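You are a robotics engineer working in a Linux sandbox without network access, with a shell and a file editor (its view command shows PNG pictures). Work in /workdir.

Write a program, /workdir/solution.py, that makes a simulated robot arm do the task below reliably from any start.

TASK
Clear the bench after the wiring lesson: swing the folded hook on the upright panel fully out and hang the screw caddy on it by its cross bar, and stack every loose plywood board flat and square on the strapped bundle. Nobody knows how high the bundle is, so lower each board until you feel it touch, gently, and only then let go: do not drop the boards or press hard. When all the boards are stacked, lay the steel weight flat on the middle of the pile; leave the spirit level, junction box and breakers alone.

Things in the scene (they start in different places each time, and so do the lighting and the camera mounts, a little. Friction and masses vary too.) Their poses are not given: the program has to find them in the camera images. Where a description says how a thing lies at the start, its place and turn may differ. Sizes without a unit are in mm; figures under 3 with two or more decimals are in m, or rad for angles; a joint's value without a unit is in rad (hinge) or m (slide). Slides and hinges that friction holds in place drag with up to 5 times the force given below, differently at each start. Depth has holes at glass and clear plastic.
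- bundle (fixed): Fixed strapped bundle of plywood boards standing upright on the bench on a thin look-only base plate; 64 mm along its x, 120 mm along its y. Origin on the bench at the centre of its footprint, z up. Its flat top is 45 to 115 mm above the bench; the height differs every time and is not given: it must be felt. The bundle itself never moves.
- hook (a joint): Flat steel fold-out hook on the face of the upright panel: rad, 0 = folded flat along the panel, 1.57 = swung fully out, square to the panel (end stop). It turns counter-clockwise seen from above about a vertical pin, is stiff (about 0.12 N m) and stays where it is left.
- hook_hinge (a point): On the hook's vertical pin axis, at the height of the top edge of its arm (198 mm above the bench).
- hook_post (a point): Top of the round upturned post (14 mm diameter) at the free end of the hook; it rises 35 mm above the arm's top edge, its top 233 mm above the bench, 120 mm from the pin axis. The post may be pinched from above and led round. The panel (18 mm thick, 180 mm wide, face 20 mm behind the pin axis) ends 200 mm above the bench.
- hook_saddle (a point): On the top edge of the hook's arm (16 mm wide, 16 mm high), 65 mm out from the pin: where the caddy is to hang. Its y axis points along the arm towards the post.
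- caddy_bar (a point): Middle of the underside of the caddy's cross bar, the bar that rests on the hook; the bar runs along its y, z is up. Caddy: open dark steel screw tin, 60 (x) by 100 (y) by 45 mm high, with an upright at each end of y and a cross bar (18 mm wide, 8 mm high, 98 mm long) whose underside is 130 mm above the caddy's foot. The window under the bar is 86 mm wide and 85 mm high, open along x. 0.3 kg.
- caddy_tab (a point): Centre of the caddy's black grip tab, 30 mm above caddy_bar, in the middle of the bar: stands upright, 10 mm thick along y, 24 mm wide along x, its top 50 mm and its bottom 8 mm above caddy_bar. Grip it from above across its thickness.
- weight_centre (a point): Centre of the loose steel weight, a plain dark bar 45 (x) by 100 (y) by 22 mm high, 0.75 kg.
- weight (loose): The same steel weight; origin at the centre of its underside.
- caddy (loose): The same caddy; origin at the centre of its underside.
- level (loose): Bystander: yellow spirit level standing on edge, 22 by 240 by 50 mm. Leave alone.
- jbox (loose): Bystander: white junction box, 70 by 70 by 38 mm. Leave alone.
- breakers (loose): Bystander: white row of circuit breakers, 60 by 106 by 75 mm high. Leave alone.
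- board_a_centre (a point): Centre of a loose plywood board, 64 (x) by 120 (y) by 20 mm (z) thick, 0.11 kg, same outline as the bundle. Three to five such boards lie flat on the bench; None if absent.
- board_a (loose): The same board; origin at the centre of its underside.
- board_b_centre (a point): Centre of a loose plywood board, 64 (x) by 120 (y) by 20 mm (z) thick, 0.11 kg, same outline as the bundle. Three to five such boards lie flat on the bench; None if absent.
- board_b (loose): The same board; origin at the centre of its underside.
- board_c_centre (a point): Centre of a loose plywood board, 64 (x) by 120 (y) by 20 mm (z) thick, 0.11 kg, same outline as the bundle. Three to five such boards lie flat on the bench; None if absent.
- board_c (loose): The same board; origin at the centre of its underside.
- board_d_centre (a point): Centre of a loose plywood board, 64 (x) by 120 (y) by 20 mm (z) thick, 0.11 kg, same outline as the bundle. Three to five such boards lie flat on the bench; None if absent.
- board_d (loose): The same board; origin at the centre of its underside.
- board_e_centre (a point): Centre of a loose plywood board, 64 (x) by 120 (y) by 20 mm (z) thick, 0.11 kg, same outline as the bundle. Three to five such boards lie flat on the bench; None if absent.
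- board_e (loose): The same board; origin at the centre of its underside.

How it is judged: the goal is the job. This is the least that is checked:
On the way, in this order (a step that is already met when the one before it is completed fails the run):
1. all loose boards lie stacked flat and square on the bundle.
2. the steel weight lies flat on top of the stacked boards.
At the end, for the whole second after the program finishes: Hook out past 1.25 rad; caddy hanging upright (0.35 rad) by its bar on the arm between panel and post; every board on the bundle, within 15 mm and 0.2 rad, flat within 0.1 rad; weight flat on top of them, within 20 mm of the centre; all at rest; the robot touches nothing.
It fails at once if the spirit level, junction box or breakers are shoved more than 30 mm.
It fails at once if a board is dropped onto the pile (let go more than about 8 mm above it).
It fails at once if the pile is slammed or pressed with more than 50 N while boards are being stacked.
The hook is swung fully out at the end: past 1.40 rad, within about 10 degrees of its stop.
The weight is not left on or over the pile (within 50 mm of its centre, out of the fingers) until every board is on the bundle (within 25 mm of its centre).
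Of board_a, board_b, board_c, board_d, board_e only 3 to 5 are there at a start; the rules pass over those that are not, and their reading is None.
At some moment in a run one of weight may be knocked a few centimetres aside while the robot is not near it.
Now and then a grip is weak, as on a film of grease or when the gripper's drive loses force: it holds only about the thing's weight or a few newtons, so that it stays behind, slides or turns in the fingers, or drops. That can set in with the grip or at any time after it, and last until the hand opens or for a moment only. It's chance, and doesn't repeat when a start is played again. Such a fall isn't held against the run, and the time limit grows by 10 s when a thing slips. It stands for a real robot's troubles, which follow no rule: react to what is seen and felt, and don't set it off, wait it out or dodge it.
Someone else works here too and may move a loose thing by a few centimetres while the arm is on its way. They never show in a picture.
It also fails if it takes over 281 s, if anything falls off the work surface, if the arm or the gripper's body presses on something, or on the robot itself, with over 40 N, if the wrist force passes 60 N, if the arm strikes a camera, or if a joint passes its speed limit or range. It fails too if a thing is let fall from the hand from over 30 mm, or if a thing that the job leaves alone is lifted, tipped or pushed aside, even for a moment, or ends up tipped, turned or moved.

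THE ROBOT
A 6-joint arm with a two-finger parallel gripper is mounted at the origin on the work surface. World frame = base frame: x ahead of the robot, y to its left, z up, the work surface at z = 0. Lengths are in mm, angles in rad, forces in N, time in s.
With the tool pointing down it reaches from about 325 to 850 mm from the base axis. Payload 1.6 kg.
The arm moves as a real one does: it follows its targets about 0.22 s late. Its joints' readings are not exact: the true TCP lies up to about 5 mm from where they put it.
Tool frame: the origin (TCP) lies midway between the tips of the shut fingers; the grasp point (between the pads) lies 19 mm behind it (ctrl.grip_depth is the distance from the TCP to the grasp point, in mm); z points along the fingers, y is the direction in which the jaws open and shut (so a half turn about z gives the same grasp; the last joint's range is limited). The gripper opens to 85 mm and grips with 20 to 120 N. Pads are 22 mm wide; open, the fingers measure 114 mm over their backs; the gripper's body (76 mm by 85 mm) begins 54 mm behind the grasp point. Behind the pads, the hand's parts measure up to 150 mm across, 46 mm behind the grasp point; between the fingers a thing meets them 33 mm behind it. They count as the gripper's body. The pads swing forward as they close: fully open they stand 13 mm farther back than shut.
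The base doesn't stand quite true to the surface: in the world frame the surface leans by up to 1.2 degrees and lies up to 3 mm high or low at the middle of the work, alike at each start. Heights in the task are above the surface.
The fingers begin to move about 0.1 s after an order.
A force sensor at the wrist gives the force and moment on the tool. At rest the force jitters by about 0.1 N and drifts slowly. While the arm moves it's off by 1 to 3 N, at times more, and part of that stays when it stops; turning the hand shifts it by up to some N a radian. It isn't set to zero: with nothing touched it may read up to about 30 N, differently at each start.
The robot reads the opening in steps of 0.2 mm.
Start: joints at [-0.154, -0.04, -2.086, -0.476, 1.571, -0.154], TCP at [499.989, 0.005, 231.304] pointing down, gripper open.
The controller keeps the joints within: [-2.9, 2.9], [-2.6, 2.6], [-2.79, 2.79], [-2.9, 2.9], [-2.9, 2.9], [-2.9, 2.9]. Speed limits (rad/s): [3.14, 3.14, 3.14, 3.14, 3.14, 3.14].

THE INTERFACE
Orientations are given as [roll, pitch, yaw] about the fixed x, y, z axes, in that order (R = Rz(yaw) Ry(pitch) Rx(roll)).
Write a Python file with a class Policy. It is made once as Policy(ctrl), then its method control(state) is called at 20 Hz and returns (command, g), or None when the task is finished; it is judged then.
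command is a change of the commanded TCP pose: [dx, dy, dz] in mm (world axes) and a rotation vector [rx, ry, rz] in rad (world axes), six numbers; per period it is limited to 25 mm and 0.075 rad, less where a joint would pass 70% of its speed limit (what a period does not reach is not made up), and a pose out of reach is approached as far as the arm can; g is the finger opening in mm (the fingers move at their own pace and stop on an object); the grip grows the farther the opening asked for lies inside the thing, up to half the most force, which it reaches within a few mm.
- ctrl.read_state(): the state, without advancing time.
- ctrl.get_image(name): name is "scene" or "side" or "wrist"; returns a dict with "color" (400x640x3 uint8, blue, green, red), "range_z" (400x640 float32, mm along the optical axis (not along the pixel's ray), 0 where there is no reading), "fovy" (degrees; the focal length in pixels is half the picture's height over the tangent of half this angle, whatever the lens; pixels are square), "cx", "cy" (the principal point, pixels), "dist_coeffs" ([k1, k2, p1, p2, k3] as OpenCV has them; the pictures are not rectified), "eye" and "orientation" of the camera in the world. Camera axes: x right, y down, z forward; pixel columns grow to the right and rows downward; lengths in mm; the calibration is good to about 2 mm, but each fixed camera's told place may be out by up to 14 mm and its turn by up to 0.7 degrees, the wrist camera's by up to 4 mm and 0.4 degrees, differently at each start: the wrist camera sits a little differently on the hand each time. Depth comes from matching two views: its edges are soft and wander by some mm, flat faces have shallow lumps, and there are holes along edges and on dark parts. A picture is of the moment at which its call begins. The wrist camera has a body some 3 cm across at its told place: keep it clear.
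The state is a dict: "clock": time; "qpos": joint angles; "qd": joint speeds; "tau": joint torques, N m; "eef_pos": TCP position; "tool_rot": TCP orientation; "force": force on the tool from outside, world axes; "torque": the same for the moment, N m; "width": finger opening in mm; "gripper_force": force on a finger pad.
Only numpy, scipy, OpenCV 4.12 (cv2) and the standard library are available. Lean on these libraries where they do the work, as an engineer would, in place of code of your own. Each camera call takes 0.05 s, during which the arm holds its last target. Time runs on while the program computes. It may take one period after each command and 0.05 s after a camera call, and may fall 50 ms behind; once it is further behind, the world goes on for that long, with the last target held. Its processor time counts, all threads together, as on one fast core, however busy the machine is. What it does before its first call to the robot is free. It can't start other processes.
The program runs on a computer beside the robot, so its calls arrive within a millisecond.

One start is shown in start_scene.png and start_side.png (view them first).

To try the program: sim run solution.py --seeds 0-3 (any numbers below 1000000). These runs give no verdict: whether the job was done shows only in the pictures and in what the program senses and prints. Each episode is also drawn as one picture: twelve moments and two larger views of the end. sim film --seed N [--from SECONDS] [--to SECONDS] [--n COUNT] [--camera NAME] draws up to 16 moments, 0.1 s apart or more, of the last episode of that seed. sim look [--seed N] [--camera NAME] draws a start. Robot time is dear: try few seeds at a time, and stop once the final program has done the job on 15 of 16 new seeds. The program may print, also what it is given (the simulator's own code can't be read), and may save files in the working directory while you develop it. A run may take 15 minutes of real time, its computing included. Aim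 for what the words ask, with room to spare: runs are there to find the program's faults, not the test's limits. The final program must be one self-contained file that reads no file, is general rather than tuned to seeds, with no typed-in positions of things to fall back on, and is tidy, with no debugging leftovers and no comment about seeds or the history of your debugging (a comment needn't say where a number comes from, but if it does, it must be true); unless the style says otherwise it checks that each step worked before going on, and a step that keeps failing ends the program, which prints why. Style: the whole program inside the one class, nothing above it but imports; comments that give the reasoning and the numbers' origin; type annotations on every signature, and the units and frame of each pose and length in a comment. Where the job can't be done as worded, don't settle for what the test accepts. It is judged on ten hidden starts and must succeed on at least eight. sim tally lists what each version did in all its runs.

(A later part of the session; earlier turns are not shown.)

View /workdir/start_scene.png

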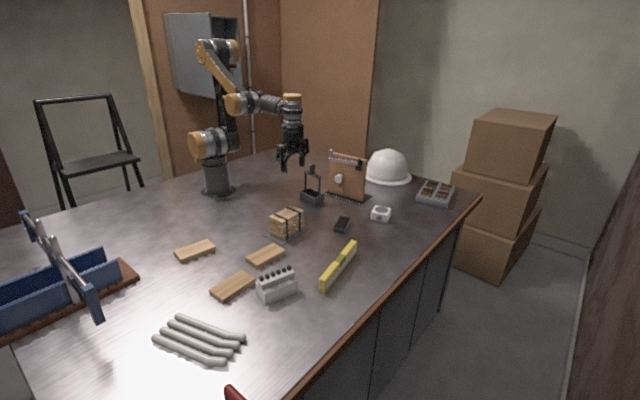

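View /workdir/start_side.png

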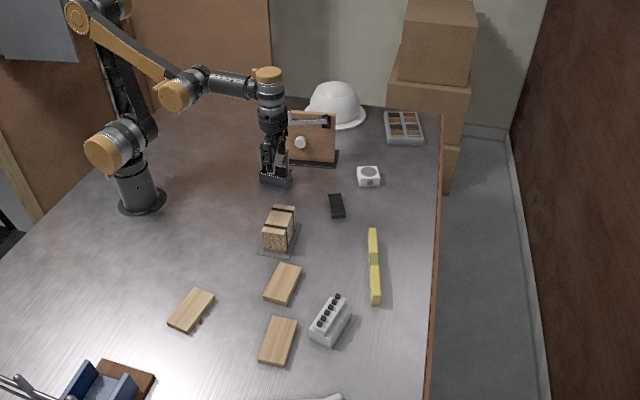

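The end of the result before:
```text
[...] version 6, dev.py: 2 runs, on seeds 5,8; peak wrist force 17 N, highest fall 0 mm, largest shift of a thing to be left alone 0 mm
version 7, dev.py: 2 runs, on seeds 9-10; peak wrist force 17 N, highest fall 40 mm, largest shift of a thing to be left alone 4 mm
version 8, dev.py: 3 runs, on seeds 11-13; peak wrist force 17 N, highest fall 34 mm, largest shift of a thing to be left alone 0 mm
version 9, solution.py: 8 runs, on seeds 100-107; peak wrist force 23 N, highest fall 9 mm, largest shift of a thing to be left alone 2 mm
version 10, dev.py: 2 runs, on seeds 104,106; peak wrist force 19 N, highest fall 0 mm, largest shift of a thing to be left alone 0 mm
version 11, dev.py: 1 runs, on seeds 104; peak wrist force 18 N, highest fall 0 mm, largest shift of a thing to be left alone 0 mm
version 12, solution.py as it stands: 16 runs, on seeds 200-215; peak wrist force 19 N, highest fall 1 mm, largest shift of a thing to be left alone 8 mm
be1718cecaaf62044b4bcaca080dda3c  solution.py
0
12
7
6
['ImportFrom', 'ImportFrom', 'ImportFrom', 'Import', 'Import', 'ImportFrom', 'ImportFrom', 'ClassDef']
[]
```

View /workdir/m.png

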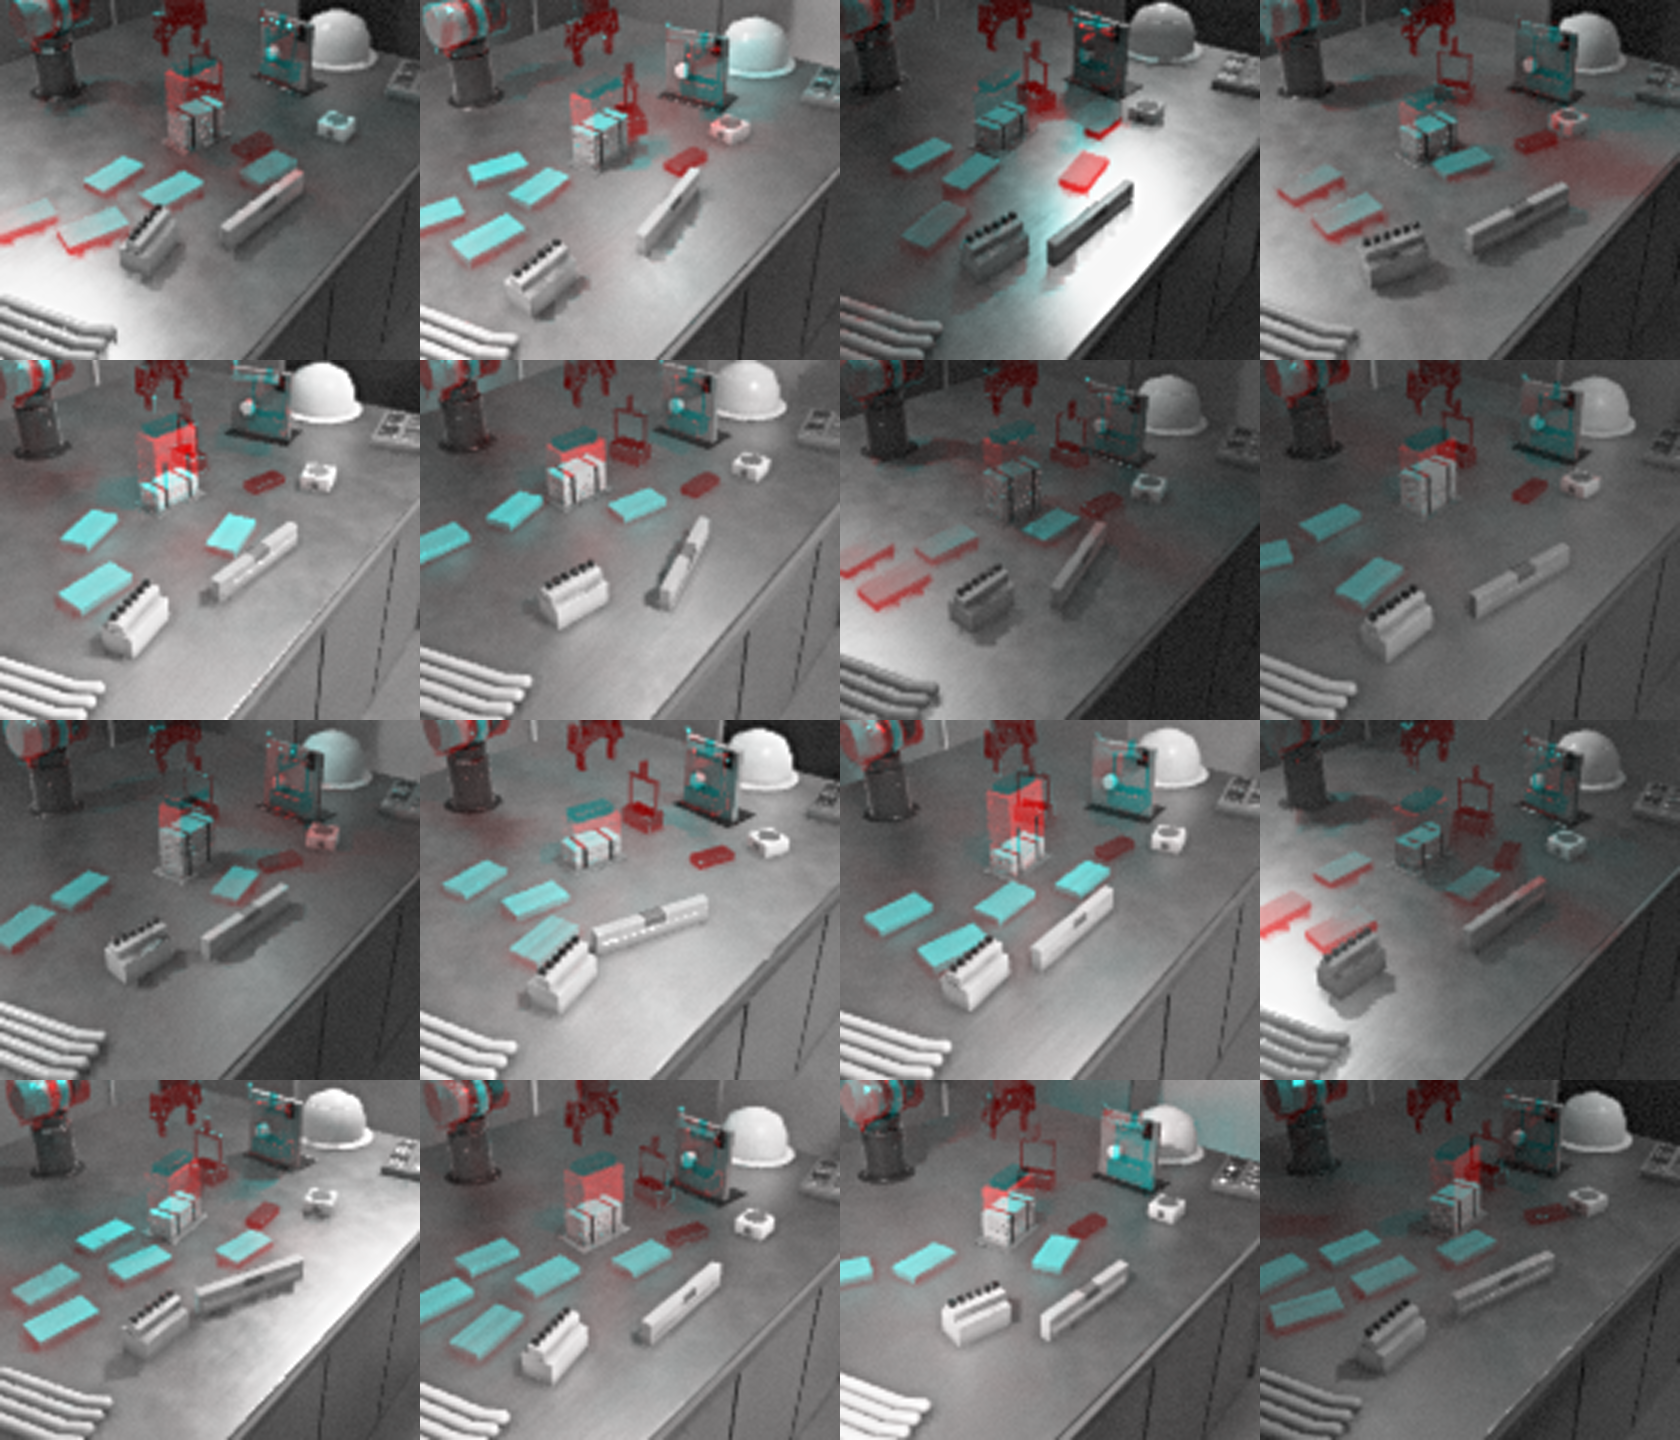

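```bash
cd /workdir; sim film --seed 215 --from 40.9 --to 42.4 --n 8 --camera side; sim film --seed 215 --from 0 --to 160 --n 8 --camera side; python3 -c "
import cv2,numpy as np,glob,os
f=sorted(glob.glob('pics/part_*_215.png'),key=os.path.getmtime);R=[]
for g in f[-2:]:
  a=cv2.imread(g);t=[a[300*(i//3):300*(i//3)+300,400*(i%3):400*(i%3)+400] for i in range(8)]
  t=[np.vstack([cv2.resize(x[:16,:110],(440,50)),cv2.resize(x[90:200,170:280],None,fx=4,fy=4,interpolation=cv2.INTER_CUBIC)]) for x in t];R+=[np.hstack(t[:4]),np.hstack(t[4:])]
cv2.imwrite('m.png',np.vstack(R))"
```

View /workdir/m.png

```text
picture: /workdir/pics/part_11_215.png
picture: /workdir/pics/part_12_215.png
```

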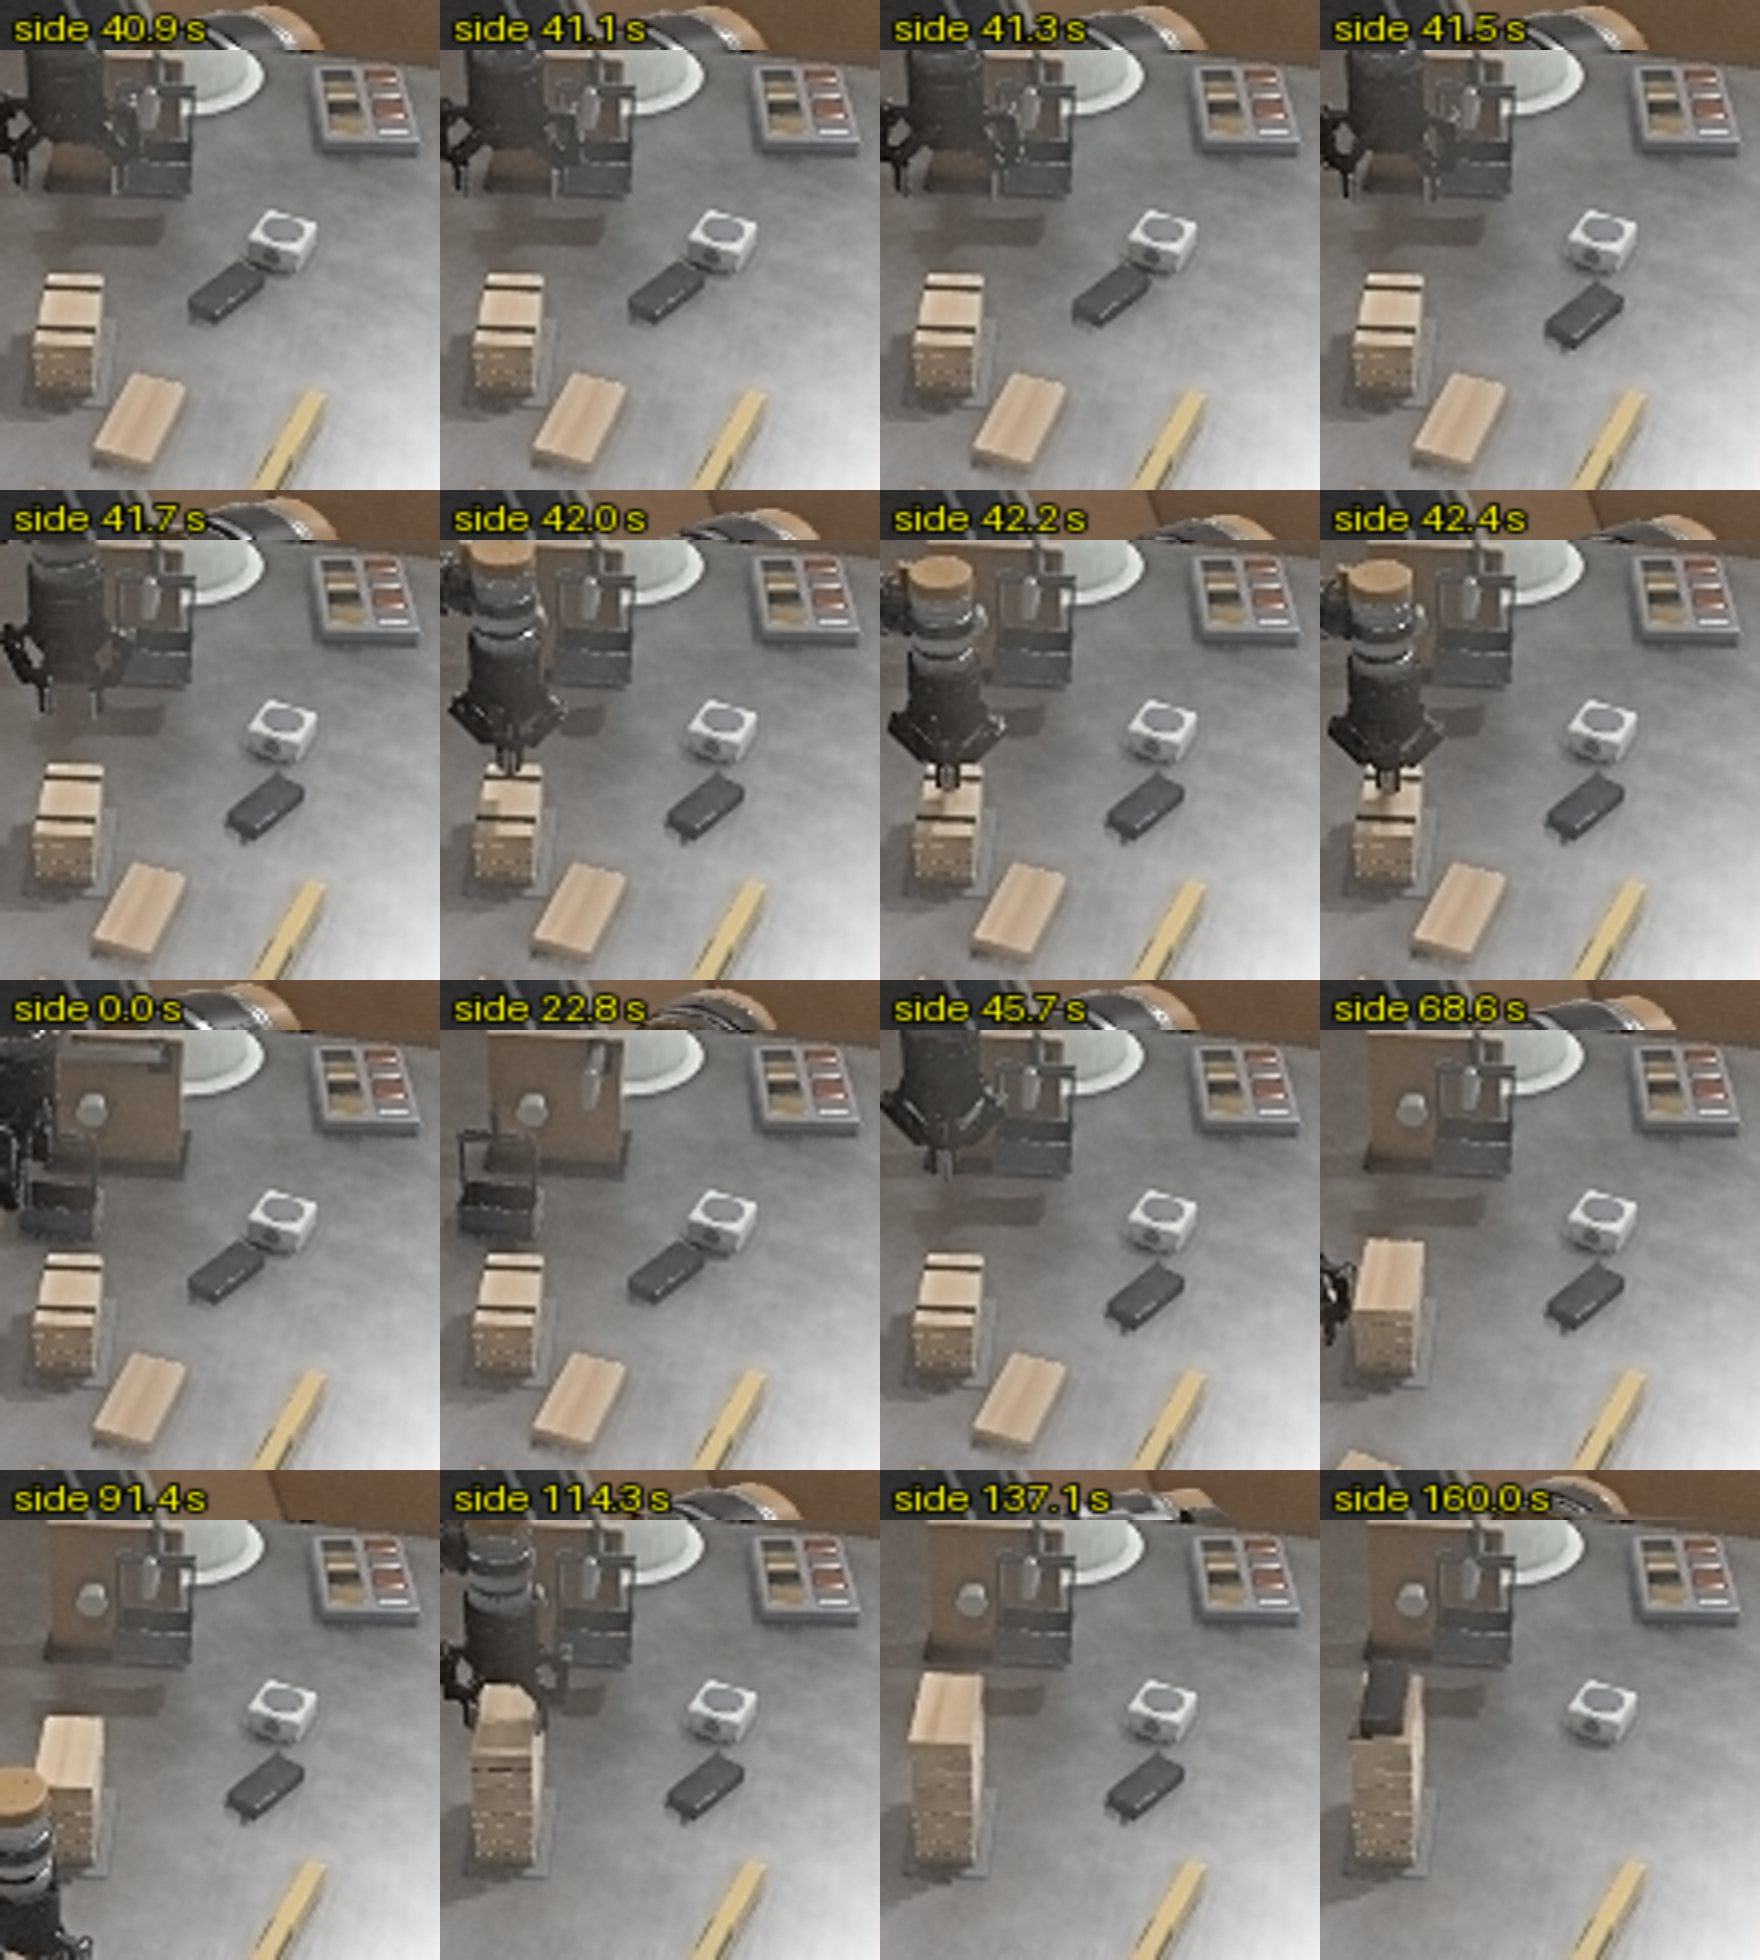

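```bash
cd /workdir; for s in $(seq 200 215); do T=$(cat g?.txt | grep -oP "seed $s: ran \(\K[0-9]+"); f=$(sim film --seed $s --from 0 --to $T --n 2 --camera side | cut -d' ' -f2); cp $f pics/se_$s.png; done; python3 -c "
import cv2,numpy as np
t=[]
for s in range(200,216):
  a=cv2.imread(f'pics/se_{s}.png',0);w=400
  def e(x):
    x=cv2.resize(x[115:285,170:290],None,fx=3.5,fy=3,interpolation=cv2.INTER_CUBIC).astype('f4');return np.clip(128+300*(np.log(x+10)-np.log(cv2.GaussianBlur(x,(0,0),9)+10)),0,255).astype('u1')
  A,B=e(a[:300,:w]),e(a[:300,w:2*w]);o=np.dstack([A,A,B]).copy();cv2.putText(o,str(s),(330,30),0,1,(0,255,0),2);t.append(o)
print(a.shape)
cv2.imwrite('m.png',np.vstack([np.hstack(t[i:i+4]) for i in range(0,16,4)]))"
```

View /workdir/m.png

```text
(450, 1200)
```

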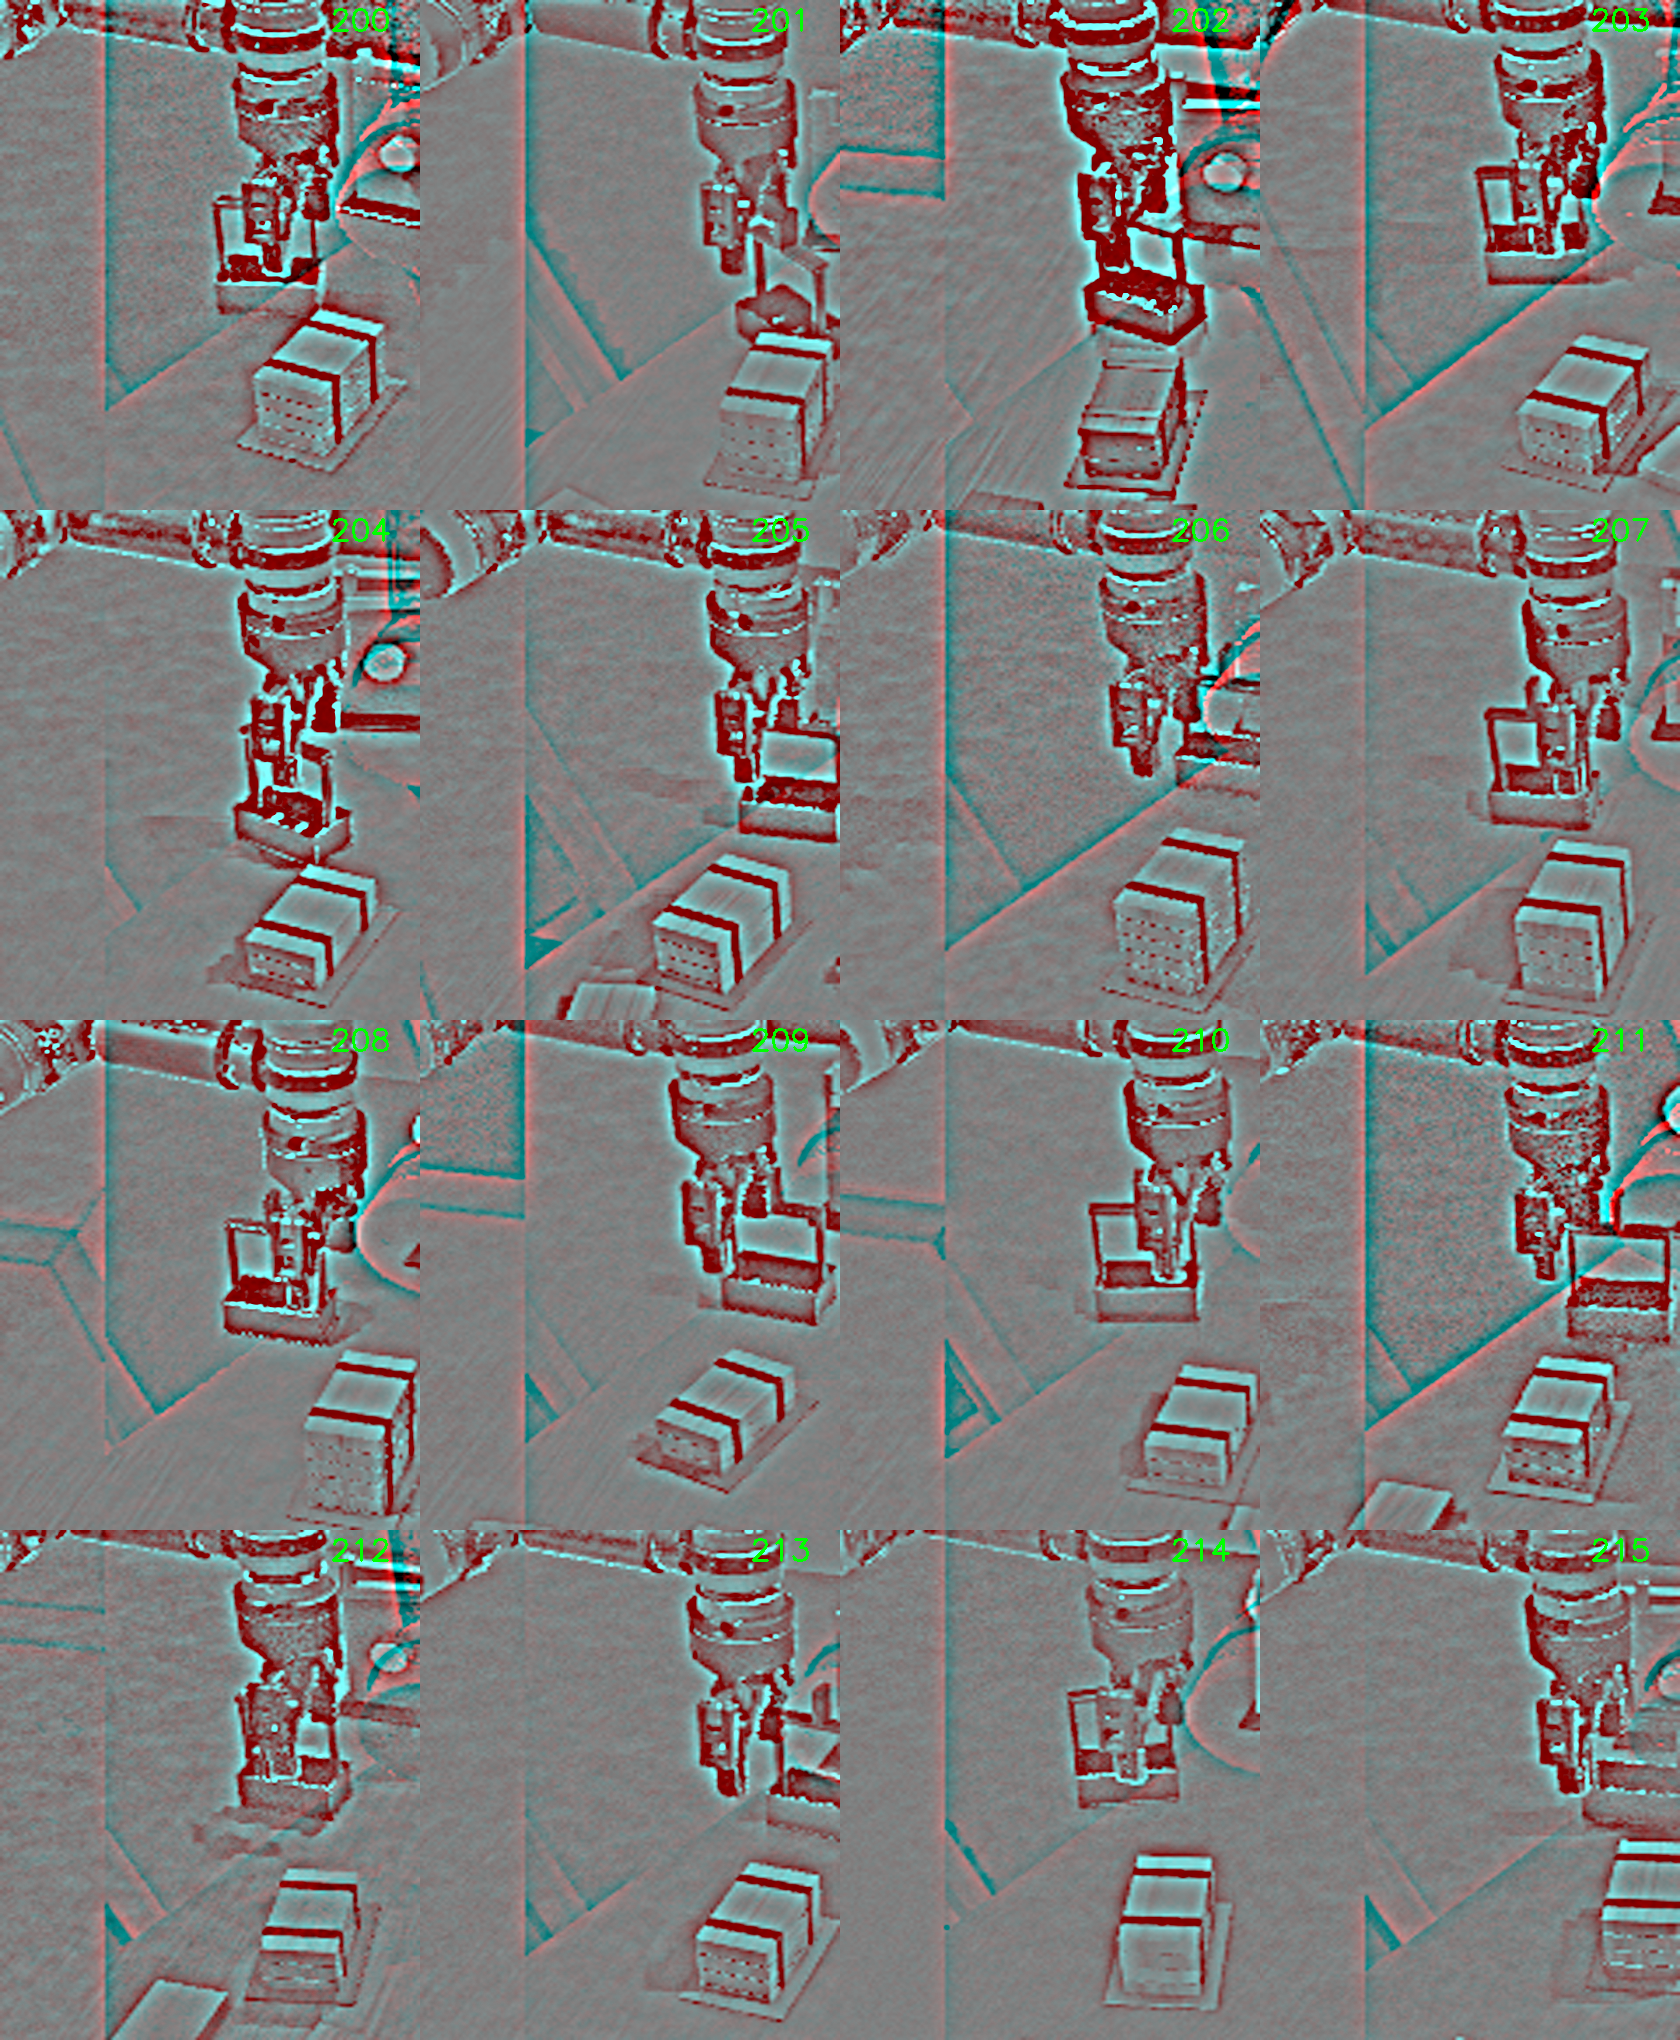

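```bash
cd /workdir; python3 -c "
import cv2,numpy as np
t=[]
for s in range(200,216):
  a=cv2.imread(f'pics/se_{s}.png',0);w=600
  def e(x):
    x=cv2.resize(x[170:425,260:430],None,fx=2.5,fy=2,interpolation=cv2.INTER_CUBIC).astype('f4');return np.clip(128+300*(np.log(x+10)-np.log(cv2.GaussianBlur(x,(0,0),7)+10)),0,255).astype('u1')
  A,B=e(a[:,:w]),e(a[:,w:2*w]);o=np.dstack([A,A,B]).copy();cv2.putText(o,str(s),(330,500),0,1,(0,255,0),2);t.append(o)
cv2.imwrite('m.png',np.vstack([np.hstack(t[i:i+4]) for i in range(0,16,4)]))"
```

View /workdir/m.png

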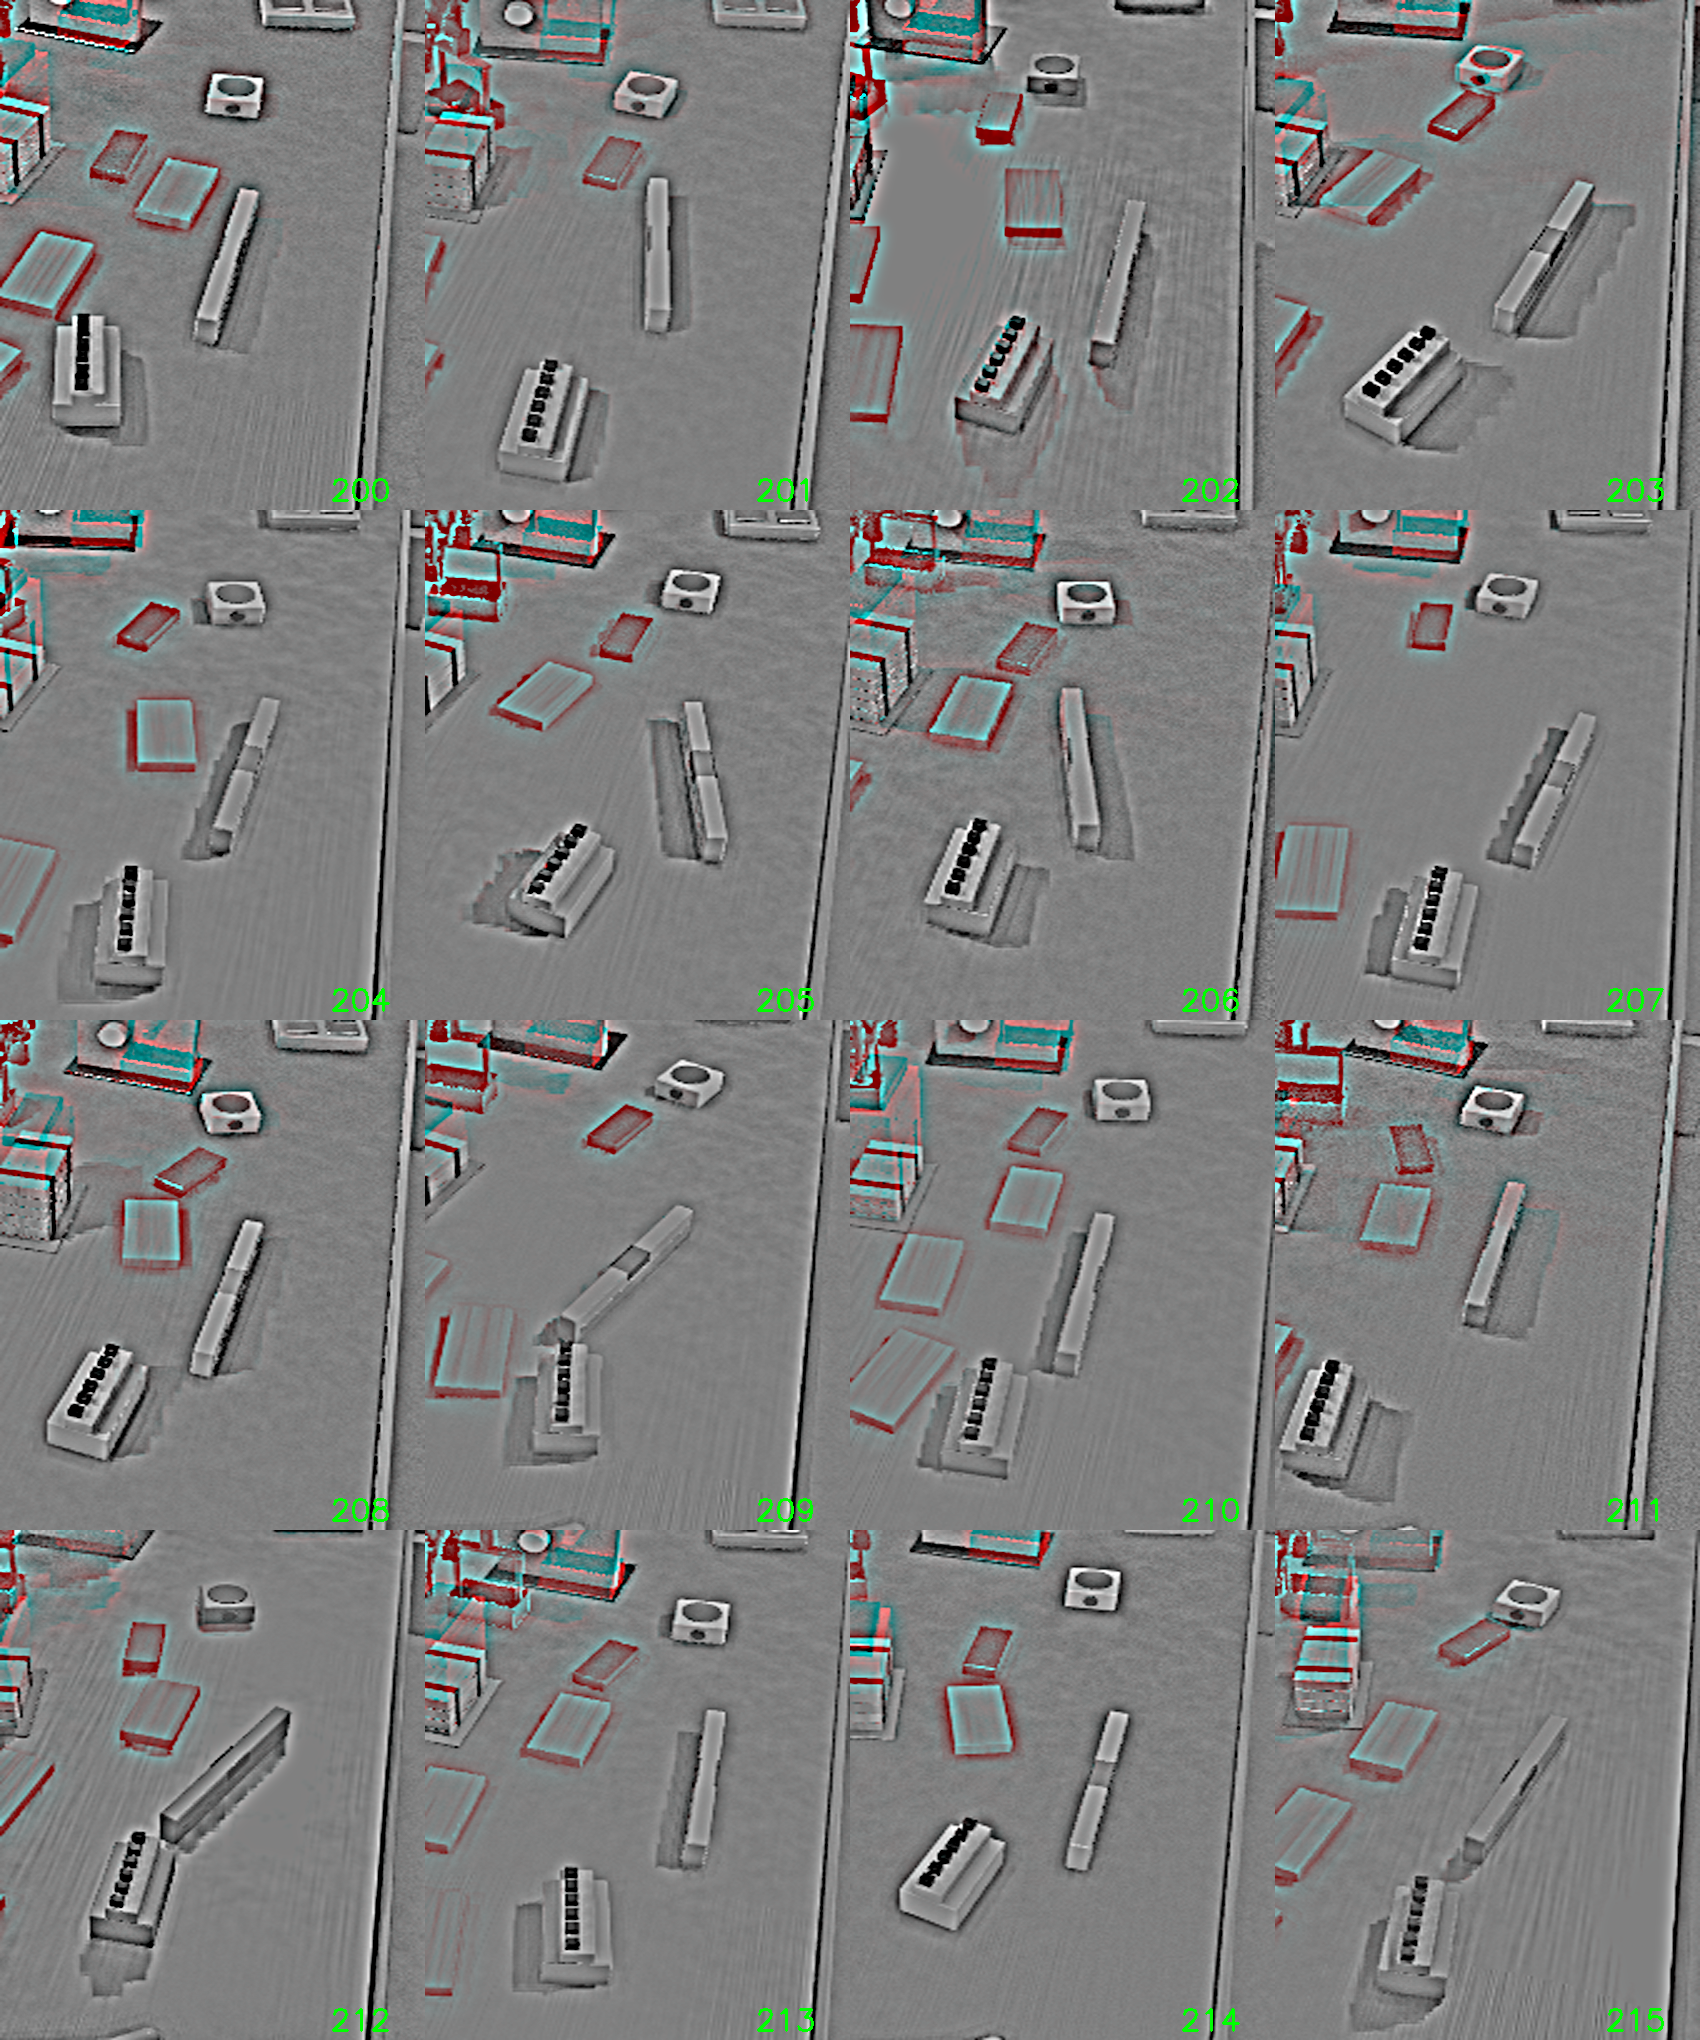

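```bash
cd /workdir; cat > a11.py <<'E'
import subprocess,cv2,numpy as np,sys
def run(seed,t0,t1,box):
    f=subprocess.run(f'sim film --seed {seed} --from {t0} --to {t1} --n 16 --camera side',shell=True,capture_output=True,text=True).stdout.split()[-1]
    a=cv2.imread(f,0);h,w=a.shape[0]//4,a.shape[1]//4;k=w/600
    x0,y0,x1,y1=[int(v*k) for v in box];T=[a[h*(i//4):h*(i//4+1),w*(i%4):w*(i%4+1)][y0:y1,x0:x1].astype('f4') for i in range(16)]
    o=[]
    for i,t in enumerate(T):
        try: M=cv2.findTransformECC(T[0],t,np.eye(2,3,dtype='f4'),cv2.MOTION_TRANSLATION,(3,100,1e-5),None,1)[1];o.append((round(t0+(t1-t0)*i/15,1),round(float(np.hypot(*M[:,2])/k),2)))
        except Exception: o.append(None)
    print(seed,f,a.shape,o)
if __name__=='__main__':
    run(203,24.8,26.3,(330,188,364,212));run(203,0,130,(330,188,364,212));run(202,0,140,(298,325,345,388))
E
python3 a11.py; grep -A12 "seed 202: ran" g1.txt
```

```text
203 /workdir/pics/part_29_203.png (900, 1200) [(24.8, 0.0), (24.9, 0.05), (25.0, 0.04), (25.1, 0.07), (25.2, 0.09), (25.3, 0.04), (25.4, 0.09), (25.5, 0.13), (25.6, 0.03), (25.7, 0.03), (25.8, 0.18), (25.9, 1.86), (26.0, 1.79), (26.1, 1.81), (26.2, 1.82), (26.3, 1.86)]
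203 /workdir/pics/part_30_203.png (900, 1200) [(0.0, 0.0), (8.7, 0.34), (17.3, 0.43), (26.0, 0.62), (34.7, 0.4), (43.3, 0.87), (52.0, 1.52), None, (69.3, 0.86), (78.0, 1.65), (86.7, 0.79), (95.3, 0.65), (104.0, 0.75), None, (121.3, 2.68), (130.0, 0.92)]
202 /workdir/pics/part_31_202.png (900, 1200) [(0.0, 0.0), (9.3, 0.3), (18.7, 0.11), (28.0, 0.03), (37.3, 0.08), (46.7, 0.03), (56.0, 0.01), (65.3, 0.04), (74.7, 0.02), (84.0, 0.29), (93.3, 0.03), (102.7, 0.05), (112.0, 0.06), (121.3, 0.13), (130.7, 0.06), (140.0, 0.3)]
seed 202: ran (141.06 s, 0.36 s of it while the program computed)
  peaks (forces smoothed over 0.04 s; joint_speed as a share of its limit): {'wrist_N': 17.31, 'joint_speed': 0.5}; upsets: ['weight knocked at 21.2 s']
  printed:
       7.5 s  4 boards to stack
      39.9 s  the hook is out at 1.55 rad and the caddy hangs on it
      46.4 s  the bundle is 66 mm high
      61.0 s  board 1 lies on the pile
      75.2 s  board 2 lies on the pile
      90.3 s  board 3 lies on the pile
     106.5 s  board 4 lies on the pile
     135.2 s  the weight lies on the pile
     139.7 s  the hook is out at 1.55 rad and the caddy hangs on it
     139.7 s  done
```

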